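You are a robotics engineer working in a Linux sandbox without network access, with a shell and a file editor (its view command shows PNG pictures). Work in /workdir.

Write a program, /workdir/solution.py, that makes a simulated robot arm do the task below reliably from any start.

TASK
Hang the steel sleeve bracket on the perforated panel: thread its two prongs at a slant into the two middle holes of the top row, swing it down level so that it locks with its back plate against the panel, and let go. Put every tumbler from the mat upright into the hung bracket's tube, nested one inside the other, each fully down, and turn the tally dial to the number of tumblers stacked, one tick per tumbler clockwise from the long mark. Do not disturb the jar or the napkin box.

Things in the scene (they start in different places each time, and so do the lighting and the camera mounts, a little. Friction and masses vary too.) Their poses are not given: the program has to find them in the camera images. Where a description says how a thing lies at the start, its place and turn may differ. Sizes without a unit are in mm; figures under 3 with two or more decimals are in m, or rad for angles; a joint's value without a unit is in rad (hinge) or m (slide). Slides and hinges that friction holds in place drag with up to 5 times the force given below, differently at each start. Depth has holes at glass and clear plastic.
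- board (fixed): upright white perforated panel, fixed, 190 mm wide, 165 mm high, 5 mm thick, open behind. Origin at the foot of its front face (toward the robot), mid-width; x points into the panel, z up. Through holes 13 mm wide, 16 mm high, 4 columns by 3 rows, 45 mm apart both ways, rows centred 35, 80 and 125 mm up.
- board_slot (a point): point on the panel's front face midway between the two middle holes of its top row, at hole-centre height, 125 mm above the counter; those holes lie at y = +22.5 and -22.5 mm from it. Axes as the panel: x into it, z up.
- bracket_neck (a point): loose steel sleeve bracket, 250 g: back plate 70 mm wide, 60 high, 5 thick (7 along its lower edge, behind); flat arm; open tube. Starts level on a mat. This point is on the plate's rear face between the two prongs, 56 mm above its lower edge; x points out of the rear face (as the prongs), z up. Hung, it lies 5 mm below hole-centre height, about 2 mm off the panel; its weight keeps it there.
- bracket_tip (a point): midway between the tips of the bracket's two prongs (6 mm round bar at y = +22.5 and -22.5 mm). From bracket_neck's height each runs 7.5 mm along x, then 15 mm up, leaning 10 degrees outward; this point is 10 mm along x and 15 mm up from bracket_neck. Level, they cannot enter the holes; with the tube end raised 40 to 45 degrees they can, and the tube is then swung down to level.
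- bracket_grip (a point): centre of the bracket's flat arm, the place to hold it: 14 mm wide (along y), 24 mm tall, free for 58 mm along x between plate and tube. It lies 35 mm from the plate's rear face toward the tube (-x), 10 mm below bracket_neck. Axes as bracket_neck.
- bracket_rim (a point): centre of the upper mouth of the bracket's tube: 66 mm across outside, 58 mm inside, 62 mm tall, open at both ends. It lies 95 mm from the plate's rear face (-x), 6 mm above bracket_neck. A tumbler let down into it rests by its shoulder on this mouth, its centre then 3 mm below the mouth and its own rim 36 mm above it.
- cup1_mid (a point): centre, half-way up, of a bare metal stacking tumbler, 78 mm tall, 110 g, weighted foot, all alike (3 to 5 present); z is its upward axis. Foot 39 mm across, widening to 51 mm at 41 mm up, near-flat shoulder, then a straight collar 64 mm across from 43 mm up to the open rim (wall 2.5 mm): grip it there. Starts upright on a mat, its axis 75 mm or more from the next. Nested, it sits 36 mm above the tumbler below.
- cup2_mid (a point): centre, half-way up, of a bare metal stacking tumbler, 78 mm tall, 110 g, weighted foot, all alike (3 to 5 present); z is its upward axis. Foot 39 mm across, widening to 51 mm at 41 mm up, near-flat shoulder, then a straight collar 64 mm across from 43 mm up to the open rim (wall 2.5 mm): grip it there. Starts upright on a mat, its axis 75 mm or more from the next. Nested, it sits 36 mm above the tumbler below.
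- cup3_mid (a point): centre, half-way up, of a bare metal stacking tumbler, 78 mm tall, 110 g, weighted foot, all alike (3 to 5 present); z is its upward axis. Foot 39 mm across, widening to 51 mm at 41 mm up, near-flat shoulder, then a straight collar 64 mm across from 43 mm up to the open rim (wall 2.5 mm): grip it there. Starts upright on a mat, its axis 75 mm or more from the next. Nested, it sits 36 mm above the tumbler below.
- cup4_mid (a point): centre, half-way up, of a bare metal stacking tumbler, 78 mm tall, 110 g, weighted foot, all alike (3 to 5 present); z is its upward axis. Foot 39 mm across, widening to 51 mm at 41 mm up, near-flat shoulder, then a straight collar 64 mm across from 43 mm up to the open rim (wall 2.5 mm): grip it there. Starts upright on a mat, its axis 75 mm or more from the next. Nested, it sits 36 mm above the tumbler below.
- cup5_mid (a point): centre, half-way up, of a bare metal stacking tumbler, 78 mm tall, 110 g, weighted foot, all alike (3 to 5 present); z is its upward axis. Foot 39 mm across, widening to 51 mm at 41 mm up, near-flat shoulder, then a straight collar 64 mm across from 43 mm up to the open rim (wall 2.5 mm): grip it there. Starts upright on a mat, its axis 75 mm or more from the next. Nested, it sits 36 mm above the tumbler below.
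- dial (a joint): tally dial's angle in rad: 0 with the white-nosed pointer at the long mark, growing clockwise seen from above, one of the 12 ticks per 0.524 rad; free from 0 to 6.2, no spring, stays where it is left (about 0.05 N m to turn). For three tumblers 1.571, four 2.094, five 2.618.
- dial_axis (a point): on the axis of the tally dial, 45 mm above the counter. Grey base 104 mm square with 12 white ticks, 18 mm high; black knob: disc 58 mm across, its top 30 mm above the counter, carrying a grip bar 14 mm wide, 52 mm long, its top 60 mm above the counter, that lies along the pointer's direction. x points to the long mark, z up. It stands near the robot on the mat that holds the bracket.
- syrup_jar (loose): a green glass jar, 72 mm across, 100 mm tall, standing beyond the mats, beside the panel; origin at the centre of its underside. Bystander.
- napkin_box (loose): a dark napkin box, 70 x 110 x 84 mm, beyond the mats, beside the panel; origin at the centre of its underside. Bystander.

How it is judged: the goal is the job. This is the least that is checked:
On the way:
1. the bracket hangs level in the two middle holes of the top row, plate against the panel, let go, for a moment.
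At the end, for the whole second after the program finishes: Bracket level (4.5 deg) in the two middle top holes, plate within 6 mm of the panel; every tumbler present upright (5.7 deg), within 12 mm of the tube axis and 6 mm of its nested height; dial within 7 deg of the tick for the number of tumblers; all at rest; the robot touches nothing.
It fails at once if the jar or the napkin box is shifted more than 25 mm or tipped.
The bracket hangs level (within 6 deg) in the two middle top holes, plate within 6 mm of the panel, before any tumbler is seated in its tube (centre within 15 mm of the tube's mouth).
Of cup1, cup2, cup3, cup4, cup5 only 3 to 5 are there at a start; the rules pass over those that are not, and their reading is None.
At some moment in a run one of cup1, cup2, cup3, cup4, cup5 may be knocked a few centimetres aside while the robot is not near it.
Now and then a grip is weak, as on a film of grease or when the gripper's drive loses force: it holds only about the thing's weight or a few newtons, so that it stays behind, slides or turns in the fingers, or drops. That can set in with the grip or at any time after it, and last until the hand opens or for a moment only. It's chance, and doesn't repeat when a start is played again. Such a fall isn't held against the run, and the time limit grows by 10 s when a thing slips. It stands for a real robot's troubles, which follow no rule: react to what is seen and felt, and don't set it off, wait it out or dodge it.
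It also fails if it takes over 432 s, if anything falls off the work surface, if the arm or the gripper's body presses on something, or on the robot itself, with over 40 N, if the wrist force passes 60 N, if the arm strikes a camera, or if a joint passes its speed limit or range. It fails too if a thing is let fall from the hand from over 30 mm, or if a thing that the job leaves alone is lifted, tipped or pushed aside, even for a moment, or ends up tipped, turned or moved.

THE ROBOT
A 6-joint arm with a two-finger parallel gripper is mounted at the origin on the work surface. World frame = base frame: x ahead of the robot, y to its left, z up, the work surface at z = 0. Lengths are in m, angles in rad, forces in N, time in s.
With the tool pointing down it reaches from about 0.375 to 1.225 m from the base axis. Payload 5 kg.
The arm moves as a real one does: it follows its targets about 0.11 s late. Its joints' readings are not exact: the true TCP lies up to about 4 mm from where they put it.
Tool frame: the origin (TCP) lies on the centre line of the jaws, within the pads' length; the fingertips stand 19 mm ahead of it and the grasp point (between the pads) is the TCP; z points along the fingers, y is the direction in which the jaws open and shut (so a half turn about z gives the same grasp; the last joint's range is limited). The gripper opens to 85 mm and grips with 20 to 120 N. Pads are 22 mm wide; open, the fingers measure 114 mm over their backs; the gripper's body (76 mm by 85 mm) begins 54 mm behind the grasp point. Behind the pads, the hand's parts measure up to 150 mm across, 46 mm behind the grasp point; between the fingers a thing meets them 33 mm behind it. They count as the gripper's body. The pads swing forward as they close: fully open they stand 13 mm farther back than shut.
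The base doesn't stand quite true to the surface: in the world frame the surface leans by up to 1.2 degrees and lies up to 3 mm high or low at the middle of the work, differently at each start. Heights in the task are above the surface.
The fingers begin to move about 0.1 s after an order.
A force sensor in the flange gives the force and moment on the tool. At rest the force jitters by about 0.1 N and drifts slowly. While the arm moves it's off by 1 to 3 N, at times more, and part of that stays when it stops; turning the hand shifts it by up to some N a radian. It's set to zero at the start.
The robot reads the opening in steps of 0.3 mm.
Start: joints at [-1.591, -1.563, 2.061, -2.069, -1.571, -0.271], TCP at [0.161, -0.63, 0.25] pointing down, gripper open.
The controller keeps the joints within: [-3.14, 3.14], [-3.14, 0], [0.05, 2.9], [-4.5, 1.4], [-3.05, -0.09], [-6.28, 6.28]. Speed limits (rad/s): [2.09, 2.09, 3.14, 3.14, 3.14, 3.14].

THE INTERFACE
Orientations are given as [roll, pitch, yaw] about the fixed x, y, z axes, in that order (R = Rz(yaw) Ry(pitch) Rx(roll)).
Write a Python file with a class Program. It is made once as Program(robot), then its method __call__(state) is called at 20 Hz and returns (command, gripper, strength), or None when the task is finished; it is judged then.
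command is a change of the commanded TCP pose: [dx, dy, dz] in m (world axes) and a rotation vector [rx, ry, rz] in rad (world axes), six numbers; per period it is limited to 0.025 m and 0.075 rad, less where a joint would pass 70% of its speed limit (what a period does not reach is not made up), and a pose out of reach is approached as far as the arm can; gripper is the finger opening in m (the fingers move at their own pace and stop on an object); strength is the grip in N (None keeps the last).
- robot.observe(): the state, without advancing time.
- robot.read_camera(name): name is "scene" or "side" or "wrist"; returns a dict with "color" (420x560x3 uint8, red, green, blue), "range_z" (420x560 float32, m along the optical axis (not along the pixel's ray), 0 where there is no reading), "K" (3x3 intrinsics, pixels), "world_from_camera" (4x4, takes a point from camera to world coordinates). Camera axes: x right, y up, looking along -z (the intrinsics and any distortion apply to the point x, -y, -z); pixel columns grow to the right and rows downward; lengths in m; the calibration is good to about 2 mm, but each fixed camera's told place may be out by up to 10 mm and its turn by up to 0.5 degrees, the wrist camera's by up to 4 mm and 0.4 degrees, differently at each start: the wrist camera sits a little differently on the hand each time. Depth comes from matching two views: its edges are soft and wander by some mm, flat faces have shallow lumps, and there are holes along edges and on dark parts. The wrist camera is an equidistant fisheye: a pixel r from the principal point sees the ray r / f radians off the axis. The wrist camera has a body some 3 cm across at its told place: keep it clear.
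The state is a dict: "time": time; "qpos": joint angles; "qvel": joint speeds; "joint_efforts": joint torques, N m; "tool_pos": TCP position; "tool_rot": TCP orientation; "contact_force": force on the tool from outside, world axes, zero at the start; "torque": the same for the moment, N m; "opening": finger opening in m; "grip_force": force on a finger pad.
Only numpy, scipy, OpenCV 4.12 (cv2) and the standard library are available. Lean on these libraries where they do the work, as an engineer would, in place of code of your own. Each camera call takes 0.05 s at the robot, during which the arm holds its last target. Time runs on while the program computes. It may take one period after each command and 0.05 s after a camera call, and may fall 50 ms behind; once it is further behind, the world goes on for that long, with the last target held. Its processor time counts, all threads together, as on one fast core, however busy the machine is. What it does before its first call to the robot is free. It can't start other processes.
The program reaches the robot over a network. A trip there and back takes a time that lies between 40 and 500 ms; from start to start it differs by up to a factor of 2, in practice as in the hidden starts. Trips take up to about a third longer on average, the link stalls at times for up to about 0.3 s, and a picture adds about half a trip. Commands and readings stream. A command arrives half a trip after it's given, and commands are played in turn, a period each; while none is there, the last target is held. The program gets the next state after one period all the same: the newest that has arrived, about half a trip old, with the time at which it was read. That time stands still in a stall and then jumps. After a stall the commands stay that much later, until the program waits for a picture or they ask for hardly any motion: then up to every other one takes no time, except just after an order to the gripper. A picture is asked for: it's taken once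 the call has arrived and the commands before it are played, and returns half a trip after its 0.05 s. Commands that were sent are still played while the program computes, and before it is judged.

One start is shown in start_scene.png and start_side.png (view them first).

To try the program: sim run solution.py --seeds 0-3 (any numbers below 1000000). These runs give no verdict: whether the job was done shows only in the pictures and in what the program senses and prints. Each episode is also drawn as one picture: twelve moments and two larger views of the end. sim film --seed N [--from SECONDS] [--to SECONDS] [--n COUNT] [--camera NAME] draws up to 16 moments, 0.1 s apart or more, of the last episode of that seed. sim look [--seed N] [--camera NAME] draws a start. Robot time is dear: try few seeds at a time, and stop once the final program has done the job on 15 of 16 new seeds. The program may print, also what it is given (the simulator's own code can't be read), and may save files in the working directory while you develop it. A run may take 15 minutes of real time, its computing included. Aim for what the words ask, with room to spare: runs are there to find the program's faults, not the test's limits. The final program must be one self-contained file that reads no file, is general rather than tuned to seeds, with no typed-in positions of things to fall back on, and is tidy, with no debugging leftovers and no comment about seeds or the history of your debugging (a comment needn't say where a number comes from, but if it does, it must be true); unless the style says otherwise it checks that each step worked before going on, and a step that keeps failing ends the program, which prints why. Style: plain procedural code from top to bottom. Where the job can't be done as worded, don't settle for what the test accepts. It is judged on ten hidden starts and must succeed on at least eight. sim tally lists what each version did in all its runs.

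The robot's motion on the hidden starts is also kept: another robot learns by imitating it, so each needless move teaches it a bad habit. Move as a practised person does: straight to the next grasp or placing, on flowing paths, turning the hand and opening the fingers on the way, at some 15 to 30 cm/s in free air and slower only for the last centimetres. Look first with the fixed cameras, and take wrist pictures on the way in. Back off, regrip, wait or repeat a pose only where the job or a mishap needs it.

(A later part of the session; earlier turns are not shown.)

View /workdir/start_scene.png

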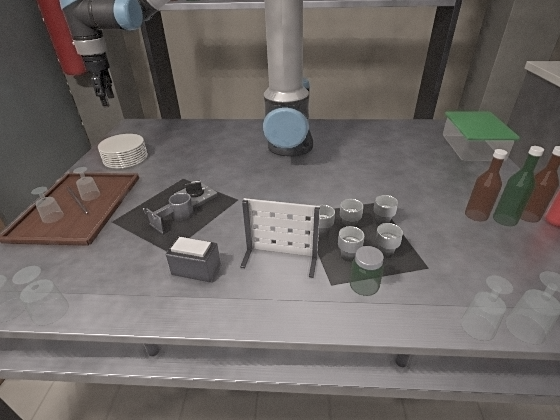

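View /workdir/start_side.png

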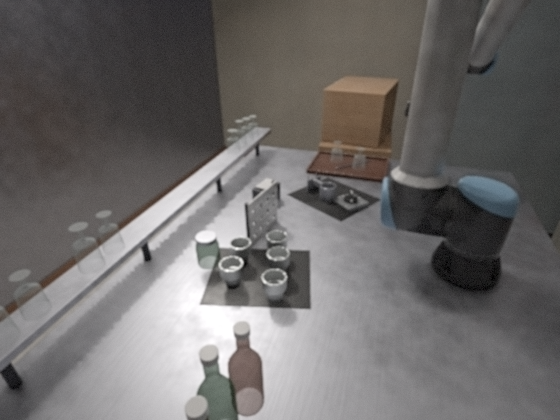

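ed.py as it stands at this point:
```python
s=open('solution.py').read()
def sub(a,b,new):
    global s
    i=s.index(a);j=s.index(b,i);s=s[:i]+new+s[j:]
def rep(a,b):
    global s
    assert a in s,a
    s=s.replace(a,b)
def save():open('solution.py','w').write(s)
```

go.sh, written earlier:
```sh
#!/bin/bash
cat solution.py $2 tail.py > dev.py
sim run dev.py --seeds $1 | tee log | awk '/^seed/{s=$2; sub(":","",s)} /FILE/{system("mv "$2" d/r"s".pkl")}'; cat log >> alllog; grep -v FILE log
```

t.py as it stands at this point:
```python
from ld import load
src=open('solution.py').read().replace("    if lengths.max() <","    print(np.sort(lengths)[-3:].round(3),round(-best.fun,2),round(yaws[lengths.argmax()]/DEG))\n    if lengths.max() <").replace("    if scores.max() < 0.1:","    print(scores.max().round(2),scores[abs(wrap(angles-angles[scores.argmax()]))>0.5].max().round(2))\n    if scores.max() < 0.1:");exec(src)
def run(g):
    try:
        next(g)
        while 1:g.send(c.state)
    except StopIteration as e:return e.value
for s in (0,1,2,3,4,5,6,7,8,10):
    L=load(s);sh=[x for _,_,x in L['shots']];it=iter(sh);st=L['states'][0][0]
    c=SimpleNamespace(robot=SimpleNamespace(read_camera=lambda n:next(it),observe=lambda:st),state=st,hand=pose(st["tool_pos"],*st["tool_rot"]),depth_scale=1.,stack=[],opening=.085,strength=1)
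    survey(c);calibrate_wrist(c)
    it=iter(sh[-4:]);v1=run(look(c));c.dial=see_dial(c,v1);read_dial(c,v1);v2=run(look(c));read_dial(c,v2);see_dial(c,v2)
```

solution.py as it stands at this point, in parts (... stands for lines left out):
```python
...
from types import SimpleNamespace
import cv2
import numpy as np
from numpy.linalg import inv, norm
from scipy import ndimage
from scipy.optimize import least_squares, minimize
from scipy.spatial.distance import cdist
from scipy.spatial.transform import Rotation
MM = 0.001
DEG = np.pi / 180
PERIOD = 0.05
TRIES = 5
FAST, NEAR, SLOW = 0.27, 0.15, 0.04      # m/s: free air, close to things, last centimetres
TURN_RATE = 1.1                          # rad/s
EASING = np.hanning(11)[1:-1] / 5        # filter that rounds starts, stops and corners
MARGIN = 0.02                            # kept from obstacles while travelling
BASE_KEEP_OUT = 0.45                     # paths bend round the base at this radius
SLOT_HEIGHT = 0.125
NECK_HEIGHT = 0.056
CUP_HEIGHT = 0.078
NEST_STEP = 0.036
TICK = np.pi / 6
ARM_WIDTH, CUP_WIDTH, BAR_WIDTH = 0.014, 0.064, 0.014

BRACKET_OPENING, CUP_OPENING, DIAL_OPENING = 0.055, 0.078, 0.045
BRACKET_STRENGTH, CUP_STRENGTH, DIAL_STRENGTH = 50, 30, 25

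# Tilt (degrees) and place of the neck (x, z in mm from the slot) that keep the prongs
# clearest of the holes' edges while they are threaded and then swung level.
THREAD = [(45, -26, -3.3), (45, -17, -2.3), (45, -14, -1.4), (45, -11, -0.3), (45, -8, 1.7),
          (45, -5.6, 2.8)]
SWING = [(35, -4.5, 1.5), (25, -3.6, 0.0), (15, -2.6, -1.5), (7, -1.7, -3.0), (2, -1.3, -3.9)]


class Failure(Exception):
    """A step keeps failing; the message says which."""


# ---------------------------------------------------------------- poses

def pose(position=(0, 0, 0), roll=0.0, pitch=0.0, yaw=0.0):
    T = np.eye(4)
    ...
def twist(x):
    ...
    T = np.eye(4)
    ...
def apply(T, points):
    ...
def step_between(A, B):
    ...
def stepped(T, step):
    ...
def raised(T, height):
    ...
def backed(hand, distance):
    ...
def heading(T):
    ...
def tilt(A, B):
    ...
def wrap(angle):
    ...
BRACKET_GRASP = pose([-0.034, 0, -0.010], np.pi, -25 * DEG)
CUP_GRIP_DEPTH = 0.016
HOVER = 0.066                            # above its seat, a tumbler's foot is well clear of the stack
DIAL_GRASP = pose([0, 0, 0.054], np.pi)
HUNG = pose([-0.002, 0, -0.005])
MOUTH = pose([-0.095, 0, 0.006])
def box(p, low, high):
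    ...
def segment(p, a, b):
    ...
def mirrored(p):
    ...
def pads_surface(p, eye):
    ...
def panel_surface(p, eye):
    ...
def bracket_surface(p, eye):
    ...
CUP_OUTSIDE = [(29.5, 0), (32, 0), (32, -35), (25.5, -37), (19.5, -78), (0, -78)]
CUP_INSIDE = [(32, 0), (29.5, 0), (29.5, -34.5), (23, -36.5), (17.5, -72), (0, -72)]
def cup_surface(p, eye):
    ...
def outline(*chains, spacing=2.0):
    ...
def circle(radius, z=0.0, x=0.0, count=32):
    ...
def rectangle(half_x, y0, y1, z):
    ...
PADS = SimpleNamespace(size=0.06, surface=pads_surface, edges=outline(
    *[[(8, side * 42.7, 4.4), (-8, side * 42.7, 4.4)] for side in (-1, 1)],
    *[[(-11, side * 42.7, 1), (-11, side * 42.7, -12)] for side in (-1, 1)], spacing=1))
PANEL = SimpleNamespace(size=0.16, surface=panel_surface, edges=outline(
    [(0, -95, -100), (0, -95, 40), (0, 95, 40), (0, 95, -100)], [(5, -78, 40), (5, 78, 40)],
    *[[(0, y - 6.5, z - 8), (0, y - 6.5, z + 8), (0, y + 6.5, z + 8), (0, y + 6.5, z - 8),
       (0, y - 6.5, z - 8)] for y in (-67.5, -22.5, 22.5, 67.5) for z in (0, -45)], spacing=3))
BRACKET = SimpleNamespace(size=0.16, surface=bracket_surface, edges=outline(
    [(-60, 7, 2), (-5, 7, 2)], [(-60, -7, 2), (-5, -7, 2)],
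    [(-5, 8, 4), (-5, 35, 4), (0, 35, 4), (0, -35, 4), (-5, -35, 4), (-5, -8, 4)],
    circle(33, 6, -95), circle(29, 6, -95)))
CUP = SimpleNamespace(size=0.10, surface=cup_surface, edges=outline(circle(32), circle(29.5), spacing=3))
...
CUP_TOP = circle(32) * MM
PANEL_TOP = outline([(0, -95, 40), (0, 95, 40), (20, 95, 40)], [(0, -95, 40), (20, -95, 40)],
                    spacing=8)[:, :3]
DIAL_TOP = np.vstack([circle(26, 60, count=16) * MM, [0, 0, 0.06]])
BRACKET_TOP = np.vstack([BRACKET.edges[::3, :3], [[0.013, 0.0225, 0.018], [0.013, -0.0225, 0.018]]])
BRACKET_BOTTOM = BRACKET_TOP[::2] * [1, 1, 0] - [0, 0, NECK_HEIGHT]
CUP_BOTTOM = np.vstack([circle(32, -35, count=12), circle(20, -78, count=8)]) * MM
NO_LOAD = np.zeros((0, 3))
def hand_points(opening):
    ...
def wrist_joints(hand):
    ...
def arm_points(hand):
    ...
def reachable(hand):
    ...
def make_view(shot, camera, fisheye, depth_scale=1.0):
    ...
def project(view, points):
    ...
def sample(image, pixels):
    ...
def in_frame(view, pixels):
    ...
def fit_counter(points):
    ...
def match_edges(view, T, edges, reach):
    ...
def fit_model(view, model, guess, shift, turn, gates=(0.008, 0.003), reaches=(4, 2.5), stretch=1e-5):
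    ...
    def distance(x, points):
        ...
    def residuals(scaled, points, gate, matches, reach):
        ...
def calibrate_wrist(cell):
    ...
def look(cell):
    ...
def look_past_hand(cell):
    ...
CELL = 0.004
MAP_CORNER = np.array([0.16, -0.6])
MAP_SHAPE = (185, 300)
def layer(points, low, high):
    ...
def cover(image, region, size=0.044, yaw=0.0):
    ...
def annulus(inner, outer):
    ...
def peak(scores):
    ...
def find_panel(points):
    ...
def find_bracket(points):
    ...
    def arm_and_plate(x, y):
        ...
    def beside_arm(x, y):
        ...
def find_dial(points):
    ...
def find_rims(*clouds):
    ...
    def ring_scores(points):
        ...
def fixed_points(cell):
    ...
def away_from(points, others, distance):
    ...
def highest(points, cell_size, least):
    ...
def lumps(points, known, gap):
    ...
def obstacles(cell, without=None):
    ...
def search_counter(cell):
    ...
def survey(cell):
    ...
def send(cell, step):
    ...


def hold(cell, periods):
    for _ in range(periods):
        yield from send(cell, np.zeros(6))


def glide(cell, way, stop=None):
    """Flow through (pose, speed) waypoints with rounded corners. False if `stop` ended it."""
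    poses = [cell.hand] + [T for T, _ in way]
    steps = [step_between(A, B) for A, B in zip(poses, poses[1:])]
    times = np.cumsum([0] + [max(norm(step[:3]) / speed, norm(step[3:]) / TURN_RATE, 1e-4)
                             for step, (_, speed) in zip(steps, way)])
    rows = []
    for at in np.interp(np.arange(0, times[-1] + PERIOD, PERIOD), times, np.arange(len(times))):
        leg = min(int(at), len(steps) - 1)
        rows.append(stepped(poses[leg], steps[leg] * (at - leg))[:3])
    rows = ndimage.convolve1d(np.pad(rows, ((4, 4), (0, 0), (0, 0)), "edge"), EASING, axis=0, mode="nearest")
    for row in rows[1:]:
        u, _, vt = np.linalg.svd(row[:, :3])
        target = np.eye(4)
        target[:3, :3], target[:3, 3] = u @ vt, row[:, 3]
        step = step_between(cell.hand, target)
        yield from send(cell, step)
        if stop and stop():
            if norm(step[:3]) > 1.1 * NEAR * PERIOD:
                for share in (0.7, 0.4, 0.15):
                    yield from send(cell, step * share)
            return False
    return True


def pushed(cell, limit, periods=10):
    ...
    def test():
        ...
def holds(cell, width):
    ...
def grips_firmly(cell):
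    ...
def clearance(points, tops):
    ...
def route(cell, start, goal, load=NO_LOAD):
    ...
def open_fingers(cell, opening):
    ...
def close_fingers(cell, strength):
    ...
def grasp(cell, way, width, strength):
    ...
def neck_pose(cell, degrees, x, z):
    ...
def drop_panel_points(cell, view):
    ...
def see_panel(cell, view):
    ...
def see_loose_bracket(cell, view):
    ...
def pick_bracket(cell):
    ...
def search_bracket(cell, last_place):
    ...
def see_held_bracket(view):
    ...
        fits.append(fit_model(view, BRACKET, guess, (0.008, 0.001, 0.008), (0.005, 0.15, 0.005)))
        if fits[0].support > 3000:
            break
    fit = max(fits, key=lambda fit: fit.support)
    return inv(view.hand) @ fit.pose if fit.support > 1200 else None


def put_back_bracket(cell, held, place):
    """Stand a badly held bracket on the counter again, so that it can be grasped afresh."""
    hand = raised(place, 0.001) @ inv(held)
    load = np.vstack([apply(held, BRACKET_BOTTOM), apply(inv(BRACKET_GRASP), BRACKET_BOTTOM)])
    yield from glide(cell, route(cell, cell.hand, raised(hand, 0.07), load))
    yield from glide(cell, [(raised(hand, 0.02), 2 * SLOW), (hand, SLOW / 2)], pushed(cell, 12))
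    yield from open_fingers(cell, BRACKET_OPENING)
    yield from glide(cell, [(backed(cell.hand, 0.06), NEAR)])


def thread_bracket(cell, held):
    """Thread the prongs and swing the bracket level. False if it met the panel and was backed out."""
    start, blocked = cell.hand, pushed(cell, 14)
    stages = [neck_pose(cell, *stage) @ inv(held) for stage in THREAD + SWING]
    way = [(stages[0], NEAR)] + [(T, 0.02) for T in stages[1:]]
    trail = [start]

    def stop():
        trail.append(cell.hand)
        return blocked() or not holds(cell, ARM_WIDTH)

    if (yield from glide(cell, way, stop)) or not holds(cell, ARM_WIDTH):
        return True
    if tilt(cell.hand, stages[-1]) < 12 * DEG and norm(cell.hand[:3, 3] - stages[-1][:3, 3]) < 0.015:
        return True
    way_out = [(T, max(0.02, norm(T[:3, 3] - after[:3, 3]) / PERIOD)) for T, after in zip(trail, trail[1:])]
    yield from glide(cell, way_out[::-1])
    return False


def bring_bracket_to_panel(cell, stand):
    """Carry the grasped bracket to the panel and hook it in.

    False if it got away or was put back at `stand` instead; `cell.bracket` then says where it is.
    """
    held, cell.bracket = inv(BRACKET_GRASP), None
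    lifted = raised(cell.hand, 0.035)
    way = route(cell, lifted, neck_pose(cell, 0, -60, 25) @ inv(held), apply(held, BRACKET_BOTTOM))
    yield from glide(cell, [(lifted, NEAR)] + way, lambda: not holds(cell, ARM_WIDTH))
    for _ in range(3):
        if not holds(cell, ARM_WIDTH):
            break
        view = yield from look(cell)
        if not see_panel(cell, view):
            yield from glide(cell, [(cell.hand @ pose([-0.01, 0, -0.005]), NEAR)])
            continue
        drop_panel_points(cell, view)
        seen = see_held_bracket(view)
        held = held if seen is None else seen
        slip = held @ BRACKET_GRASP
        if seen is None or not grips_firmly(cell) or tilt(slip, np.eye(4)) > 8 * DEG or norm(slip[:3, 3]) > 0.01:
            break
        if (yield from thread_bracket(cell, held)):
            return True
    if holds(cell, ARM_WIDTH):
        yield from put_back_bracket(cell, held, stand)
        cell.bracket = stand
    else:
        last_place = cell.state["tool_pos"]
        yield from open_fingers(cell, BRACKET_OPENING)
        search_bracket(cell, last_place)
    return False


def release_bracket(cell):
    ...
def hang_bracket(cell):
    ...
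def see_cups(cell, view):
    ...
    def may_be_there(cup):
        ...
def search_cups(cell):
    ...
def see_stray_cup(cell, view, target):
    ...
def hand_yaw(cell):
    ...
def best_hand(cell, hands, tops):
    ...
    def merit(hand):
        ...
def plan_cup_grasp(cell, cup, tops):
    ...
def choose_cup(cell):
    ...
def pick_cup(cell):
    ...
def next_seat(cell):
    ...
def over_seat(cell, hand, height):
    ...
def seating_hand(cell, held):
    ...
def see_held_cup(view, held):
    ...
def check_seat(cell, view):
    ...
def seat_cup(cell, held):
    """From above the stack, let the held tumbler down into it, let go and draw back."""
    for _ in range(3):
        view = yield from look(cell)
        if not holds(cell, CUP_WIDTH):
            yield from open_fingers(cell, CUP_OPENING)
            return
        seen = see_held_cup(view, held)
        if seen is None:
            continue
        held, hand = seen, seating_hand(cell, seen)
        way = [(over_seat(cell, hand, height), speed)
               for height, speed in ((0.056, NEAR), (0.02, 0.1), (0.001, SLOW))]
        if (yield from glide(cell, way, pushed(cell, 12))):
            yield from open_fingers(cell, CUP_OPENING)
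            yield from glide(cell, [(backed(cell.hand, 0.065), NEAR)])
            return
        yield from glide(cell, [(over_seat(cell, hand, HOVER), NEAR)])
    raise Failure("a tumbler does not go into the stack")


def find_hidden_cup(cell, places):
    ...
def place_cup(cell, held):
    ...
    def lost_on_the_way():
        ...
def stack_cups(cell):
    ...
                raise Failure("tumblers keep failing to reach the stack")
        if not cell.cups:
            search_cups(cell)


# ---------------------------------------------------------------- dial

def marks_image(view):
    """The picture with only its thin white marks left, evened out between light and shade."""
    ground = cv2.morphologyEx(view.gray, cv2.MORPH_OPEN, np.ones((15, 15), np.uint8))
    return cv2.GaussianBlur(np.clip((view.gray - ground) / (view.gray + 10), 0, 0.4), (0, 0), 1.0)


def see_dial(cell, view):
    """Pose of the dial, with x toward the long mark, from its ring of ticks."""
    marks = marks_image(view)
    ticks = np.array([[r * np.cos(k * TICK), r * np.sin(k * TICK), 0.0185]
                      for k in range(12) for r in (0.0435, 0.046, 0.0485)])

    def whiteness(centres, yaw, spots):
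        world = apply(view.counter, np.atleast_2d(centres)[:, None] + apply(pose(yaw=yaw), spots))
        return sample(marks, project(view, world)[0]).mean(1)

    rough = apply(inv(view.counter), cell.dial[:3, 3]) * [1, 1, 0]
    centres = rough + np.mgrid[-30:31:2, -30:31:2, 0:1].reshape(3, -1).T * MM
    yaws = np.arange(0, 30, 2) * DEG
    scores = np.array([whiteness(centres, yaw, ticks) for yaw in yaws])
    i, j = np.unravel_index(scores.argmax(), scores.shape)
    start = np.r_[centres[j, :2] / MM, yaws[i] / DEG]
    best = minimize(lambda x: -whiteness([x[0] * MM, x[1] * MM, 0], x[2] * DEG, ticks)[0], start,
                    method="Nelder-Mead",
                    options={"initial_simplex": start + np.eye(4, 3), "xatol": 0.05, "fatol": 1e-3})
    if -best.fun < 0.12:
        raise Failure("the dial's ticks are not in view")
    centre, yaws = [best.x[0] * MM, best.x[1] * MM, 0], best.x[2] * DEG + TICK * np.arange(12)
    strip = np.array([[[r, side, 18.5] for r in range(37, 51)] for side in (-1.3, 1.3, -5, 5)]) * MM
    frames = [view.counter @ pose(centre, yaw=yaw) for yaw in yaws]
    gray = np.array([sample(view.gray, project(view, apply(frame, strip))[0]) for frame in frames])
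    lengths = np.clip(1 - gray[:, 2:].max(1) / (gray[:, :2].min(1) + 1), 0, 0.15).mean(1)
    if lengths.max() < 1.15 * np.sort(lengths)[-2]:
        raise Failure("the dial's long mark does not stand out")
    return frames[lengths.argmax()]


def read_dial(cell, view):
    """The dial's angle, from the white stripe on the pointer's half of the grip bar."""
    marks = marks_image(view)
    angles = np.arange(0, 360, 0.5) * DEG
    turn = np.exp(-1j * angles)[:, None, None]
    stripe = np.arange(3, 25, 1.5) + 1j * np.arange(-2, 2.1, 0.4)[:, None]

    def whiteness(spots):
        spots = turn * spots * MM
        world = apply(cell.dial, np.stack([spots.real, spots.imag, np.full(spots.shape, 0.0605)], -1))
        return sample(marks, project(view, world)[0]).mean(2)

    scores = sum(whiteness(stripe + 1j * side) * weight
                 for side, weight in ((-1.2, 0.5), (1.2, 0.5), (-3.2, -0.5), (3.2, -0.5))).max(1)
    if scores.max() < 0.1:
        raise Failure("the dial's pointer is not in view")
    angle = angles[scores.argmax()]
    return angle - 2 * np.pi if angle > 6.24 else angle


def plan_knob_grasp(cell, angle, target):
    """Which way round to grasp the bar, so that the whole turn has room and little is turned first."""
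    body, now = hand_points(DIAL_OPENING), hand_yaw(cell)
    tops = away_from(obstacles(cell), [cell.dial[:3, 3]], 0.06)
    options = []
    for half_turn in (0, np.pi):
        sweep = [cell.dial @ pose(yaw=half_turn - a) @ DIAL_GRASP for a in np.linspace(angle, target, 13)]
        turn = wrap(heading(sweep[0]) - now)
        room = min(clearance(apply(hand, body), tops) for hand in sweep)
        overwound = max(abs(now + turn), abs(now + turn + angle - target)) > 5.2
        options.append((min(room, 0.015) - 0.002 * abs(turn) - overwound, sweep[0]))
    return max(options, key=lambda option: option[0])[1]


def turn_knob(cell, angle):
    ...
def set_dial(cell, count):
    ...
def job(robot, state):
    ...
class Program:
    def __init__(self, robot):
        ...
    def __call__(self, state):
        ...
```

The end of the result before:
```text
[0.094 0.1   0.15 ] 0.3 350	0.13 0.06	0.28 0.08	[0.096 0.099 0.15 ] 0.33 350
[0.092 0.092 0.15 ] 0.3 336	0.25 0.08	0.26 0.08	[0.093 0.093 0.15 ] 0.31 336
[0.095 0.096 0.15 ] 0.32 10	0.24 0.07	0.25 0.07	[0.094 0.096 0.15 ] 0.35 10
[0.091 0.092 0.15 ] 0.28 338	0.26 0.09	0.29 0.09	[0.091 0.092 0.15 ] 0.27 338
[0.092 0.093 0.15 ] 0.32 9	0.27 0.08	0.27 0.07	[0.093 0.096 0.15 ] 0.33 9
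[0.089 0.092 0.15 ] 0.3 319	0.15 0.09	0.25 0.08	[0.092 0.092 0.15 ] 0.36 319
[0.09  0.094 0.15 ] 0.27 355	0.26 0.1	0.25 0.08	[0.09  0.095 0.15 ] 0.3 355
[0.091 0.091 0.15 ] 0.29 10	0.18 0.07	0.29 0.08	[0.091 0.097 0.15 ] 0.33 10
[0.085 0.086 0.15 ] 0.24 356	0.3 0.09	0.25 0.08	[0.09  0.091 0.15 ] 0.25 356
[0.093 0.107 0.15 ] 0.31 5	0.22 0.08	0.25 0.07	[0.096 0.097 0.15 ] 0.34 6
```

```bash
cd /workdir; python3 - <<'E'
from ed import *
sub("def read_dial(","def plan_knob_grasp(",'''def read_dial(cell, view):
    """The dial's angle, from the white stripe on the pointer's half of the grip bar."""
    angles = np.arange(0, 360, 0.5) * DEG
    lines = np.arange(3, 25, 1.5) + 1j * np.arange(-2, 2.1, 0.4)[:, None]

    def gray(side):
        spots = np.exp(-1j * angles)[:, None, None] * (lines + 1j * side) * MM
        world = apply(cell.dial, np.stack([spots.real, spots.imag, np.full(spots.shape, 0.0605)], -1))
        return sample(view.gray, project(view, world)[0])

    scores = (np.minimum(gray(-1.3), gray(1.3)) - np.maximum(gray(-3), gray(3))).mean(2).max(1)
    angle = angles[scores.argmax()]
    if scores.max() < max(10, 1.5 * scores[abs(wrap(angles - angle)) > TICK].max()):
        raise Failure("the dial's pointer does not stand out")
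    return angle - 2 * np.pi if angle > 6.24 else angle


''')
sub("def marks_image(","    ticks = np.array",'''def see_dial(cell, view):
    """Pose of the dial, with x toward the long mark, from its ring of ticks."""
    ground = cv2.morphologyEx(view.gray, cv2.MORPH_OPEN, np.ones((15, 15), np.uint8))
    marks = cv2.GaussianBlur(np.clip((view.gray - ground) / (view.gray + 10), 0, 0.4), (0, 0), 1.0)
''')
rep("def whiteness(centres, yaw, spots):","def whiteness(centres, yaw):")
rep("apply(pose(yaw=yaw), spots))","apply(pose(yaw=yaw), ticks))")
rep("whiteness(centres, yaw, ticks)","whiteness(centres, yaw)")
rep("x[2] * DEG, ticks)[0]","x[2] * DEG)[0]")
save()
E
sed -i 's/replace("    if scores.max() < 0.1:","    print(scores.max().round(2),/replace("    if scores.max() < max(10","    print(round(angle\/DEG,1),scores.max().round(2),/; s/\\n    if scores.max() < 0.1:"/\\n    if scores.max() < max(10"/' t.py; python3 t.py | paste - - - -
cat > lay.py <<'E'

# ======== lay the first tumbler on its side (development only)
_pc=place_cup;_first=[True]
def place_cup(cell,held):
    if _first[0]:
        _first[0]=False;cup=cell.hand@held;rng=np.random.default_rng(int(abs(cup[0,3])*1e3))
        tops=obstacles(cell);best=None
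        for _ in range(400):
            xy=[rng.uniform(.42,.62),np.sign(cup[1,3])*rng.uniform(.1,.4)];yaw=rng.uniform(-2,2)
            T=cell.counter@pose([*xy,0.05],yaw=yaw)@pose(pitch=58*DEG)@pose([0,0,0.016])
            h=T@pose([0,0,-0.016],yaw=np.pi)@pose(roll=np.pi)
            if reachable(h) and clearance(np.vstack([apply(h,hand_points(.085)),arm_points(h),apply(T,CUP_BOTTOM)]),tops)>0.025 and abs(heading(h))<2.3:best=h;break
        print('LAY',xy,yaw,best is not None)
        if best is not None:
            yield from glide(cell,route(cell,cell.hand,raised(best,.06),apply(held,CUP_BOTTOM))+[(best,0.08)])
            yield from open_fingers(cell,0.085);yield from glide(cell,[(backed(cell.hand,.05),NEAR),(raised(backed(cell.hand,.05),.12),NEAR)])
            cell.opening=CUP_OPENING;search_cups(cell);return False
    return (yield from _pc(cell,held))
E
./go.sh 11-13 lay.py
```

```text
[0.094 0.1   0.15 ] 0.3 350	284.0 42.74 6.22	119.5 53.91 12.64	[0.096 0.099 0.15 ] 0.33 350
[0.092 0.092 0.15 ] 0.3 336	249.0 66.56 11.65	120.0 62.91 8.78	[0.093 0.093 0.15 ] 0.31 336
[0.095 0.096 0.15 ] 0.32 10	234.0 93.48 23.68	150.5 83.54 24.05	[0.094 0.096 0.15 ] 0.35 10
[0.091 0.092 0.15 ] 0.28 338	207.0 92.48 19.73	120.0 97.96 18.55	[0.091 0.092 0.15 ] 0.27 338
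[0.092 0.093 0.15 ] 0.32 9	282.5 55.61 10.89	90.5 43.8 9.49	[0.093 0.096 0.15 ] 0.33 9
[0.089 0.092 0.15 ] 0.3 319	204.5 66.66 14.18	91.0 60.32 15.99	[0.092 0.092 0.15 ] 0.36 319
[0.09  0.094 0.15 ] 0.27 355	277.5 69.12 13.45	91.0 55.19 10.4	[0.09  0.095 0.15 ] 0.3 355
[0.091 0.091 0.15 ] 0.29 10	222.0 81.6 19.27	89.5 80.91 15.69	[0.091 0.097 0.15 ] 0.33 10
[0.085 0.086 0.15 ] 0.24 356	303.5 87.16 16.15	150.0 72.3 16.98	[0.09  0.091 0.15 ] 0.25 356
[0.093 0.107 0.15 ] 0.31 5	270.0 72.62 17.76	89.5 64.29 15.16	[0.096 0.097 0.15 ] 0.34 6
seed 11: stopped at 15.33 s: the force at the wrist passed 60 N (15.33 s, 0.82 s of it while the program computed)
  peaks (forces smoothed over 0.04 s; joint_speed as a share of its limit): {'wrist_N': 60.93, 'joint_speed': 0.47}
  printed:
       0.0  fit 2 PADS [-2.6  0.9  2.1 -0.   0.   0. ] 1797 1.0 0.9981
       0.0 pick_bracket
       5.8  fit 3 BRACKET [-0.4 -3.9 -0.6 -0.  -0.1 -3.6] 2826 0.95 1.0
       9.7  closed 0.0133 50.6
      10.9  fit 4 PANEL [-0.1  0.5 -0.   0.3  0.   0.1] 27071 0.95 0.9988
      10.9  fit 4 BRACKET [ 0.3 -0.2  0.3 -0.   0.1  0.1] 3896 0.25 1.0
      10.9 thread_bracket
      14.9  guarded False maxF 7.0
seed 12: ran (73.89 s, 3.09 s of it while the program computed)
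  peaks (forces smoothed over 0.04 s; joint_speed as a share of its limit): {'wrist_N': 17.1, 'joint_speed': 0.58}
  printed:
       0.0  fit 2 PADS [ 1.8 -0.5 -2.1  0.  -0.   0. ] 1703 1.0 1.0015
       0.0 pick_bracket
       5.0  fit 3 BRACKET [ 1.  -0.1 -1.1 -0.  -0.  -1.2] 2838 0.9 1.0
       8.2  closed 0.0133 50.2
      10.7  fit 4 PANEL [ 0.6  0.9 -0.8  0.3  0.2  0. ] 31872 0.95 1.0068
      10.7  fit 4 BRACKET [ 0.9 -0.  -1.   0.  -0.3  0.1] 4053 0.21 1.0
      10.7 thread_bracket
      16.8  fit 5 BRACKET [-0.8  0.7 -0.2 -0.3 -0.1  0.2] 4159 0.66 1.0
      16.8 pick_cup
      22.0  closed 0.0634 32.1
      22.0 place_cup
    LAY [0.5541596826352689, np.float64(0.3921011040939082)] 1.056238590097661 True
      27.8 search_cups cups [array([449.8, 256. ,  75. ,  -0.1,  -0.2,   0. ]), array([426.7, 415.6,  74.3,  -0.1,  -0.2,   0. ]), array([382.9, 245. ,  71.3,  -0.8,  -0.8,  -0. ]), array([553.8, 394.9,  71.9,  -0.7,  -0.8,  -0. ])]
      27.8 pick_cup
      30.6  fit 9 CUP [-0.   0.1  0.3 -0.3  0.  -0. ] 6118 0.36 1.0
      30.6 see_stray_cup cups [564.5 423.6  35.7 -20.1  73.8  42.5]
      34.2  closed 0.0642 32.3
      34.2 place_cup
      36.3  fit 10 CUP [-0.7 -0.2 -0.4  0.1  0.1  0. ] 18654 0.62 1.0
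      39.6  fit 11 CUP [-0.  -0.1  0.7  0.1  0.5  0. ] 8466 0.79 1.0
      39.6 pick_cup
      44.4  closed 0.062 32.6
      44.4 place_cup
      46.0  fit 13 CUP [ 0.   0.4 -0.3 -0.2 -0.4  0. ] 14664 0.38 1.0
      49.3  fit 14 CUP [-0.7  0.2 -0.8 -0.4  0.1 -0. ] 7404 0.77 1.0
      49.3 pick_cup
      54.4  closed 0.0631 32.7
      54.4 place_cup
      56.4  fit 16 CUP [-0.   0.4 -0.9 -0.2 -0.6  0. ] 14620 0.44 1.0
      59.7  fit 17 CUP [-0.8  0.2 -0.6 -0.7  0.  -0. ] 7237 0.81 1.0
      59.7 search_cups cups []
      59.7 set_dial
      63.6  dial 222.0 [ 453.2 -224.2    1.4    0.1   -1.   -12.2]
      66.6  closed 0.0136 30.5
      70.4  dial 91.0 [ 453.2 -224.2    1.4    0.1   -1.   -12.2]
    Done: bracket hung, 3 tumblers stacked, dial set.
    weak at []
seed 13: ran (87.38 s, 3.42 s of it while the program computed)
  peaks (forces smoothed over 0.04 s; joint_speed as a share of its limit): {'wrist_N': 15.39, 'joint_speed': 0.65}
  printed:
       0.0  fit 2 PADS [ 0.5  1.7 -1.  -0.   0.   0. ] 1890 1.0 1.0007
       0.0 pick_bracket
       4.7  fit 3 BRACKET [ 0.9  4.5 -1.2 -0.  -0.   3.4] 3001 0.9 1.0
       8.0  closed 0.0133 50.5
      10.0  fit 4 PANEL [ 0.7  0.3 -0.7  0.3 -0.1 -0. ] 31856 0.94 1.0074
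      10.0  fit 4 BRACKET [ 0.1 -0.3 -1.5  0.  -0.1  0. ] 3923 0.23 1.0
      10.0 thread_bracket
      16.0  fit 5 BRACKET [-0.6  0.9 -0.3  0.2 -0.  -0. ] 3855 0.69 1.0
      16.0 pick_cup
      21.4  closed 0.0636 32.0
      21.4 place_cup
    LAY [0.4656005475705952, np.float64(0.1239888928172354)] -1.8708950872428192 True
      25.5 search_cups cups [array([500. , 361.5,  81.7,   0.5,   1. ,   0. ]), array([391.9, 318.6,  82.9,   0.5,   1. ,  -0. ]), array([370.8, 223.2,  82.7,   0.5,   1. ,  -0. ]), array([466.5, 124. ,  80. ,   0.3,   0.8,  -0. ])]
      25.5 pick_cup
      28.4  fit 9 CUP [ 0.  -0.4  0.7  0.5  0.1  0. ] 6064 0.38 1.0
      28.4 see_stray_cup cups [458.5  92.2  40.7  47.8  67.8 -55.1]
      32.3  closed 0.0642 32.3
      32.3 place_cup
      34.2  fit 10 CUP [-0.7 -0.1 -0.4  0.8 -0.6 -0. ] 18504 0.66 1.0
      37.5  fit 11 CUP [-0.4  0.8 -0.3 -0.2 -0.6  0. ] 8228 0.58 1.0
      37.5 pick_cup
      43.1  closed 0.0642 31.2
      43.1 place_cup
      45.3  fit 13 CUP [-0.2 -0.4 -0.6 -0.2 -0.1  0. ] 14748 0.41 1.0
      48.8  fit 14 CUP [-0.6  0.4  0.   0.4  0.1  0. ] 7475 0.8 1.0
      48.8 pick_cup
      54.4  closed 0.0636 32.1
      54.4 place_cup
      56.9  fit 16 CUP [-0.2 -0.2 -0.6  0.  -0.4 -0. ] 14754 0.43 1.0
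      60.2  fit 17 CUP [-0.6  0.  -0.4  0.7 -0.  -0. ] 7396 0.77 1.0
      60.2 pick_cup
      66.0  closed 0.0642 31.4
      66.0 place_cup
      68.5  fit 19 CUP [-0.1 -0.1 -0.6 -0.2 -0.3  0. ] 14846 0.46 1.0
      71.8  fit 20 CUP [-0.7  0.  -0.4  0.9  0.1  0. ] 7286 0.78 1.0
      71.8 search_cups cups []
      71.8 set_dial
      76.2  dial 314.5 [ 414.9 -360.8    1.     1.     0.2   13.3]
      79.0  closed 0.0136 30.3
      83.7  dial 120.0 [ 414.9 -360.8    1.     1.     0.2   13.3]
    Done: bracket hung, 4 tumblers stacked, dial set.
    weak at []
seed 11 drawn, picture: /workdir/pics/film_36_11.png
seed 12 drawn, picture: /workdir/pics/film_36_12.png
seed 13 drawn, picture: /workdir/pics/film_36_13.png
3 run
```

```bash
cd /workdir; sim film --seed 11 --from 12.5 --to 15.4 --n 12 --camera wrist;  sim film --seed 11 --from 13 --to 15.4 --n 9 --camera side
```

```text
picture: /workdir/pics/part_2_11.png
picture: /workdir/pics/part_3_11.png
```

View /workdir/pics/part_2_11.png

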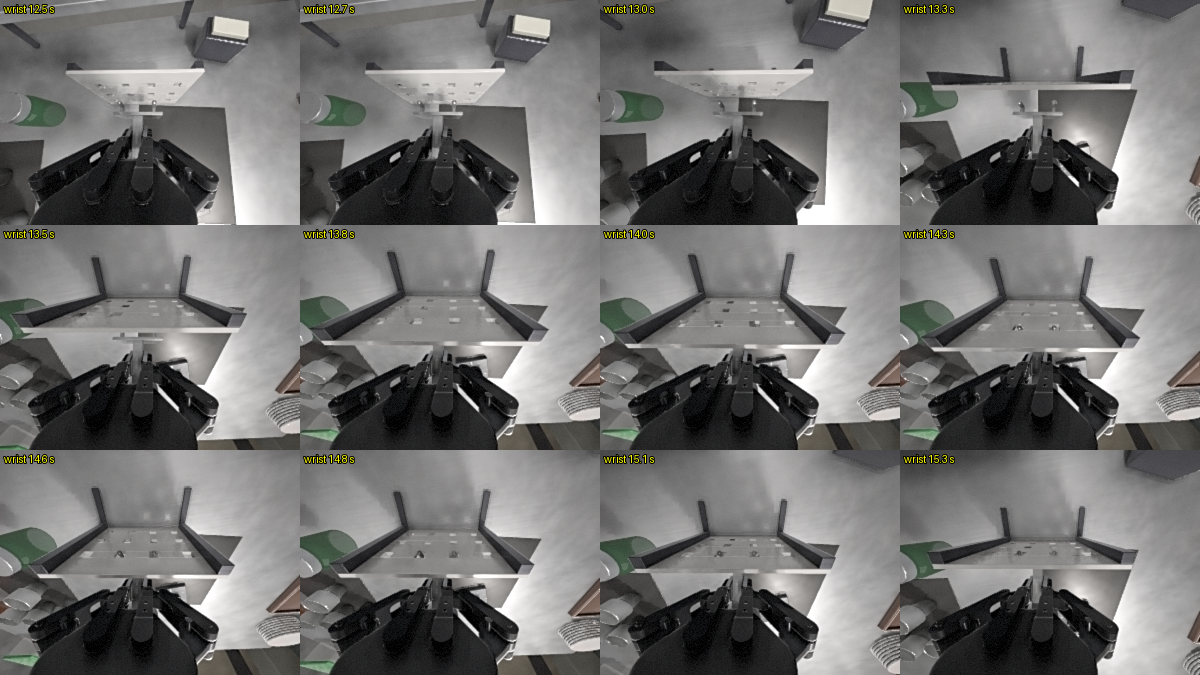

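```bash
cd /workdir; python3 - <<'E'
from ed import *
sub("# Tilt (degrees)","class Failure",'''# Tilt (degrees) and place of the neck (x, z in mm from the slot) that keep the prongs clearest
# of the holes' edges while they are threaded and swung level, and the hand's speed (mm/s).
# The swing starts gently: a bracket that slips there comes to hang right under the fingertips.
THREADING = [(45, -24, -3.3, 150), (45, -17, -2.3, 25), (45, -14, -1.4, 15), (45, -11, -0.3, 15),
             (45, -8, 1.7, 15), (45, -5.6, 2.8, 15), (35, -4.5, 1.5, 7), (25, -3.6, 0.0, 13),
             (15, -2.6, -1.5, 20), (7, -1.7, -3.0, 20), (2, -1.3, -3.9, 20)]


''')
rep("DIAL_STRENGTH = 50, 30, 25","DIAL_STRENGTH = 22, 25, 22")
sub("def put_back_bracket(","def bring_bracket_to_panel(",'''def put_back_bracket(cell, held, place):
    """Stand a badly held bracket on the counter again, so that it can be grasped afresh."""
    hand = raised(place, 0.001) @ inv(held)
    load = np.vstack([apply(held, BRACKET_BOTTOM), apply(inv(BRACKET_GRASP), BRACKET_BOTTOM)])
    way = route(cell, cell.hand, raised(hand, 0.07), load) + [(raised(hand, 0.03), 2 * SLOW), (hand, SLOW / 2)]
    blocked = pushed(cell, 12)
    yield from glide(cell, way, lambda: blocked() or not holds(cell, ARM_WIDTH))
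    if holds(cell, ARM_WIDTH) and cell.hand[2, 3] > hand[2, 3] + 0.03:
        raise Failure("the bracket cannot be put down")
    yield from open_fingers(cell, BRACKET_OPENING)
    yield from glide(cell, [(backed(cell.hand, 0.06), NEAR)])


def thread_bracket(cell, held):
    """Thread the prongs and swing the bracket level. False if they met the panel and were backed out.

    Resistance during the swing means that the bracket has slipped and already hangs.
    """
    way = [(neck_pose(cell, *stage) @ inv(held), speed * MM) for *stage, speed in THREADING]
    tilted, blocked, trail = way[0][0], pushed(cell, 14), [cell.hand]

    def stop():
        trail.append(cell.hand)
        return blocked() or not holds(cell, ARM_WIDTH)

    if (yield from glide(cell, way, stop)) or not holds(cell, ARM_WIDTH):
        return True
    felt_at = pose(cell.state["tool_pos"], *cell.state["tool_rot"])
    if tilt(felt_at, tilted) > 2 * DEG and apply(inv(cell.panel), (felt_at @ held)[:3, 3])[0] > -0.008:
        return True
    way_out = [(T, max(0.02, norm(T[:3, 3] - after[:3, 3]) / PERIOD)) for T, after in zip(trail, trail[1:])]
    yield from glide(cell, way_out[::-1])
    return False


''')
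rep('''        if (yield from glide(cell, way, pushed(cell, 12))):
            yield from open_fingers(cell, CUP_OPENING)
''','''        blocked = pushed(cell, 12)
        seated = yield from glide(cell, way, lambda: blocked() or not holds(cell, CUP_WIDTH))
        if seated:
            yield from catch_up(cell, 0.006)
        # Fingers that have lost the tumbler may now be shut inside it, and must not open there.
        if seated and holds(cell, CUP_WIDTH):
            yield from open_fingers(cell, CUP_OPENING)
''')
rep("def glide(",'''def catch_up(cell, distance):
    """Hold until the readings, which come late, show the hand this close to its target."""
    for _ in range(30):
        if norm(cell.state["tool_pos"] - cell.hand[:3, 3]) < distance:
            return
        yield from hold(cell, 1)


def glide(''')
save()
E
cat > inj2.py <<'E'

# ======== injected bracket slip (development only)
_inj={'left':0,'armed':False,'done':False,'n':0}
_tb0=thread_bracket
def thread_bracket(cell,held):
    _inj['armed']=not _inj['done'];_inj['held']=held
    return (yield from _tb0(cell,held))
_send=send
def send(cell,step):
    if _inj['armed']:
        T=inv(cell.panel)@cell.hand@_inj['held'];th=np.degrees(tilt(T,np.eye(4)));x=T[0,3]*1e3
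        k=int(abs(cell.panel[1,3])*1e4)%1 if False else MODE[min(range(len(KEYS)),key=lambda i:norm(cell.panel[:2,3]-KEYS[i]))]
        if (k=='pre' and th>40) or (k=='in' and x>-8) or (k=='early' and x>-7 and th<42) or (k=='mid' and x>-7 and th<25):
            _inj.update(left=5,armed=False,done=True);print('INJECT',k,th,x)
    if _inj['left']>0:
        _inj['left']-=1;o=cell.opening;cell.opening=0.017
        yield from _send(cell,step);cell.opening=o
    else:yield from _send(cell,step)
KEYS=np.array([[.693,-.075],[.575,.14],[.717,-.013],[.685,.05]]);MODE=['in','early','mid','pre']
def stack_cups(cell):
    raise Failure('end of test')
    yield
E
./go.sh 11-14 inj2.py
```

```text
seed 11: ran (37.04 s, 1.63 s of it while the program computed)
  peaks (forces smoothed over 0.04 s; joint_speed as a share of its limit): {'wrist_N': 4.21, 'joint_speed': 0.47}
  printed:
       0.0  fit 2 PADS [-2.6  0.9  2.1 -0.   0.   0. ] 1661 1.0 0.9981
       0.0 pick_bracket
       5.8  fit 3 BRACKET [-0.5 -3.9 -0.7 -0.  -0.1 -3.6] 2874 0.95 1.0
       9.7  closed 0.0136 27.0
      10.9  fit 4 PANEL [-0.1  0.4 -0.2  0.2  0.1  0.1] 26840 0.93 1.0001
      10.9  fit 4 BRACKET [ 0.6 -0.2  0.3 -0.   0.   0.1] 3994 0.23 1.0
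      10.9 thread_bracket
    INJECT in 44.98157663214208 -7.497781466868727
      14.9  guarded False maxF 6.8
      16.8  fit 5 BRACKET [-1.6 -0.2 -4.6 -0.8 -1.4 -1.1] 110 0.23 1.0
      16.8 search_bracket cups [662.7 -63.6  56.9  -0.4  -0.3   0. ]
      16.8 pick_bracket
      20.4  fit 8 BRACKET [-0.7  1.4 -0.7 -0.  -0.1  2.2] 2763 0.88 1.0
      24.0  closed 0.0136 27.0
      25.6  fit 9 PANEL [-0.1  0.2 -0.1  0.1 -0.   0. ] 29436 0.93 0.9999
      25.6  fit 9 BRACKET [ 1.1 -0.2  0.4  0.  -0.3  0. ] 4014 0.26 1.0
      25.6 thread_bracket
      32.8  fit 10 BRACKET [-0.8 -0.5  0.2  0.  -0.4 -0.5] 3575 0.8 1.0
    Stopped: end of test.
    weak at []
seed 12: stopped at 15.13 s: the force at the wrist passed 60 N (15.13 s, 0.72 s of it while the program computed)
  peaks (forces smoothed over 0.04 s; joint_speed as a share of its limit): {'wrist_N': 62.29, 'joint_speed': 0.48}
  printed:
       0.0  fit 2 PADS [ 1.8 -0.5 -2.   0.   0.   0. ] 1607 1.0 1.0004
       0.0 pick_bracket
       4.9  fit 3 BRACKET [ 1.  -0.1 -1.  -0.  -0.1 -1.2] 2868 0.9 1.0
       8.2  closed 0.0136 26.9
      10.7  fit 4 PANEL [ 0.6  0.9 -0.6  0.4  0.1 -0.1] 31845 0.96 1.0061
      10.7  fit 4 BRACKET [ 1.  -0.1 -0.9 -0.  -0.4  0.1] 4002 0.22 1.0
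      10.7 thread_bracket
    INJECT early 41.586491880595986 -5.113684009181219
      14.8  guarded False maxF 8.7
seed 13: stopped at 15.84 s: the force at the wrist passed 60 N (15.84 s, 0.72 s of it while the program computed)
  peaks (forces smoothed over 0.04 s; joint_speed as a share of its limit): {'wrist_N': 60.09, 'joint_speed': 0.43}
  printed:
       0.0  fit 2 PADS [ 0.5  1.7 -1.  -0.   0.   0. ] 1863 1.0 1.0003
       0.0 pick_bracket
       4.7  fit 3 BRACKET [ 1.   4.4 -1.4 -0.  -0.   3.3] 3066 0.91 1.0
       8.0  closed 0.0136 26.9
      10.0  fit 4 PANEL [ 0.7  0.4 -0.7  0.3 -0.1 -0.1] 31889 0.95 1.007
      10.0  fit 4 BRACKET [ 0.  -0.3 -1.2 -0.  -0.1  0. ] 4033 0.23 1.0
      10.0 thread_bracket
    INJECT mid 24.836553340684855 -3.493165248135678
      15.5  guarded False maxF 6.8
seed 14: ran (35.48 s, 1.68 s of it while the program computed)
  peaks (forces smoothed over 0.04 s; joint_speed as a share of its limit): {'wrist_N': 3.56, 'joint_speed': 0.48}
  printed:
       0.0  fit 2 PADS [-1.1  0.8 -0.3  0.   0.   0. ] 1684 1.0 1.0027
       0.0 pick_bracket
       5.5  fit 3 BRACKET [ 0.5  2.5 -1.1 -0.  -0.   3. ] 2858 0.85 1.0
       9.1  closed 0.0136 26.3
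      10.8  fit 4 PANEL [ 0.6 -0.6 -0.7  0.4  0.1  0.1] 30324 0.89 1.0068
      10.8  fit 4 BRACKET [-0.3 -0.6 -1.5  0.   0.3  0.1] 3827 0.19 1.0
      10.8 thread_bracket
    INJECT pre 40.04729253172921 -26.222060463967683
      13.8  guarded False maxF 4.1
      15.8  fit 5 BRACKET [-1.4 -0.8 -3.1  0.  -1.8  0.4] 143 0.15 1.0
      15.8 search_bracket cups [590.3  40.3  55.4  -0.3  -0.6  -0. ]
      15.8 pick_bracket
      19.5  fit 8 BRACKET [-1.2 -8.2 -0.6  0.  -0.  -5.1] 3000 0.74 1.0
      23.1  closed 0.0136 26.9
      24.1  fit 9 PANEL [ 0.  -0.8  0.1  0.   0.   0.1] 31212 0.89 1.0005
      24.1  fit 9 BRACKET [-0.1 -0.6  0.1  0.   0.3  0. ] 3927 0.23 1.0
      24.1 thread_bracket
      31.2  fit 10 BRACKET [-0.5  2.1 -0.  -0.5 -0.3  0.4] 3956 0.58 1.0
    Stopped: end of test.
    weak at []
seed 11 drawn, picture: /workdir/pics/film_40_11.png
seed 12 drawn, picture: /workdir/pics/film_40_12.png
seed 13 drawn, picture: /workdir/pics/film_40_13.png
seed 14 drawn, picture: /workdir/pics/film_40_14.png
4 run
```

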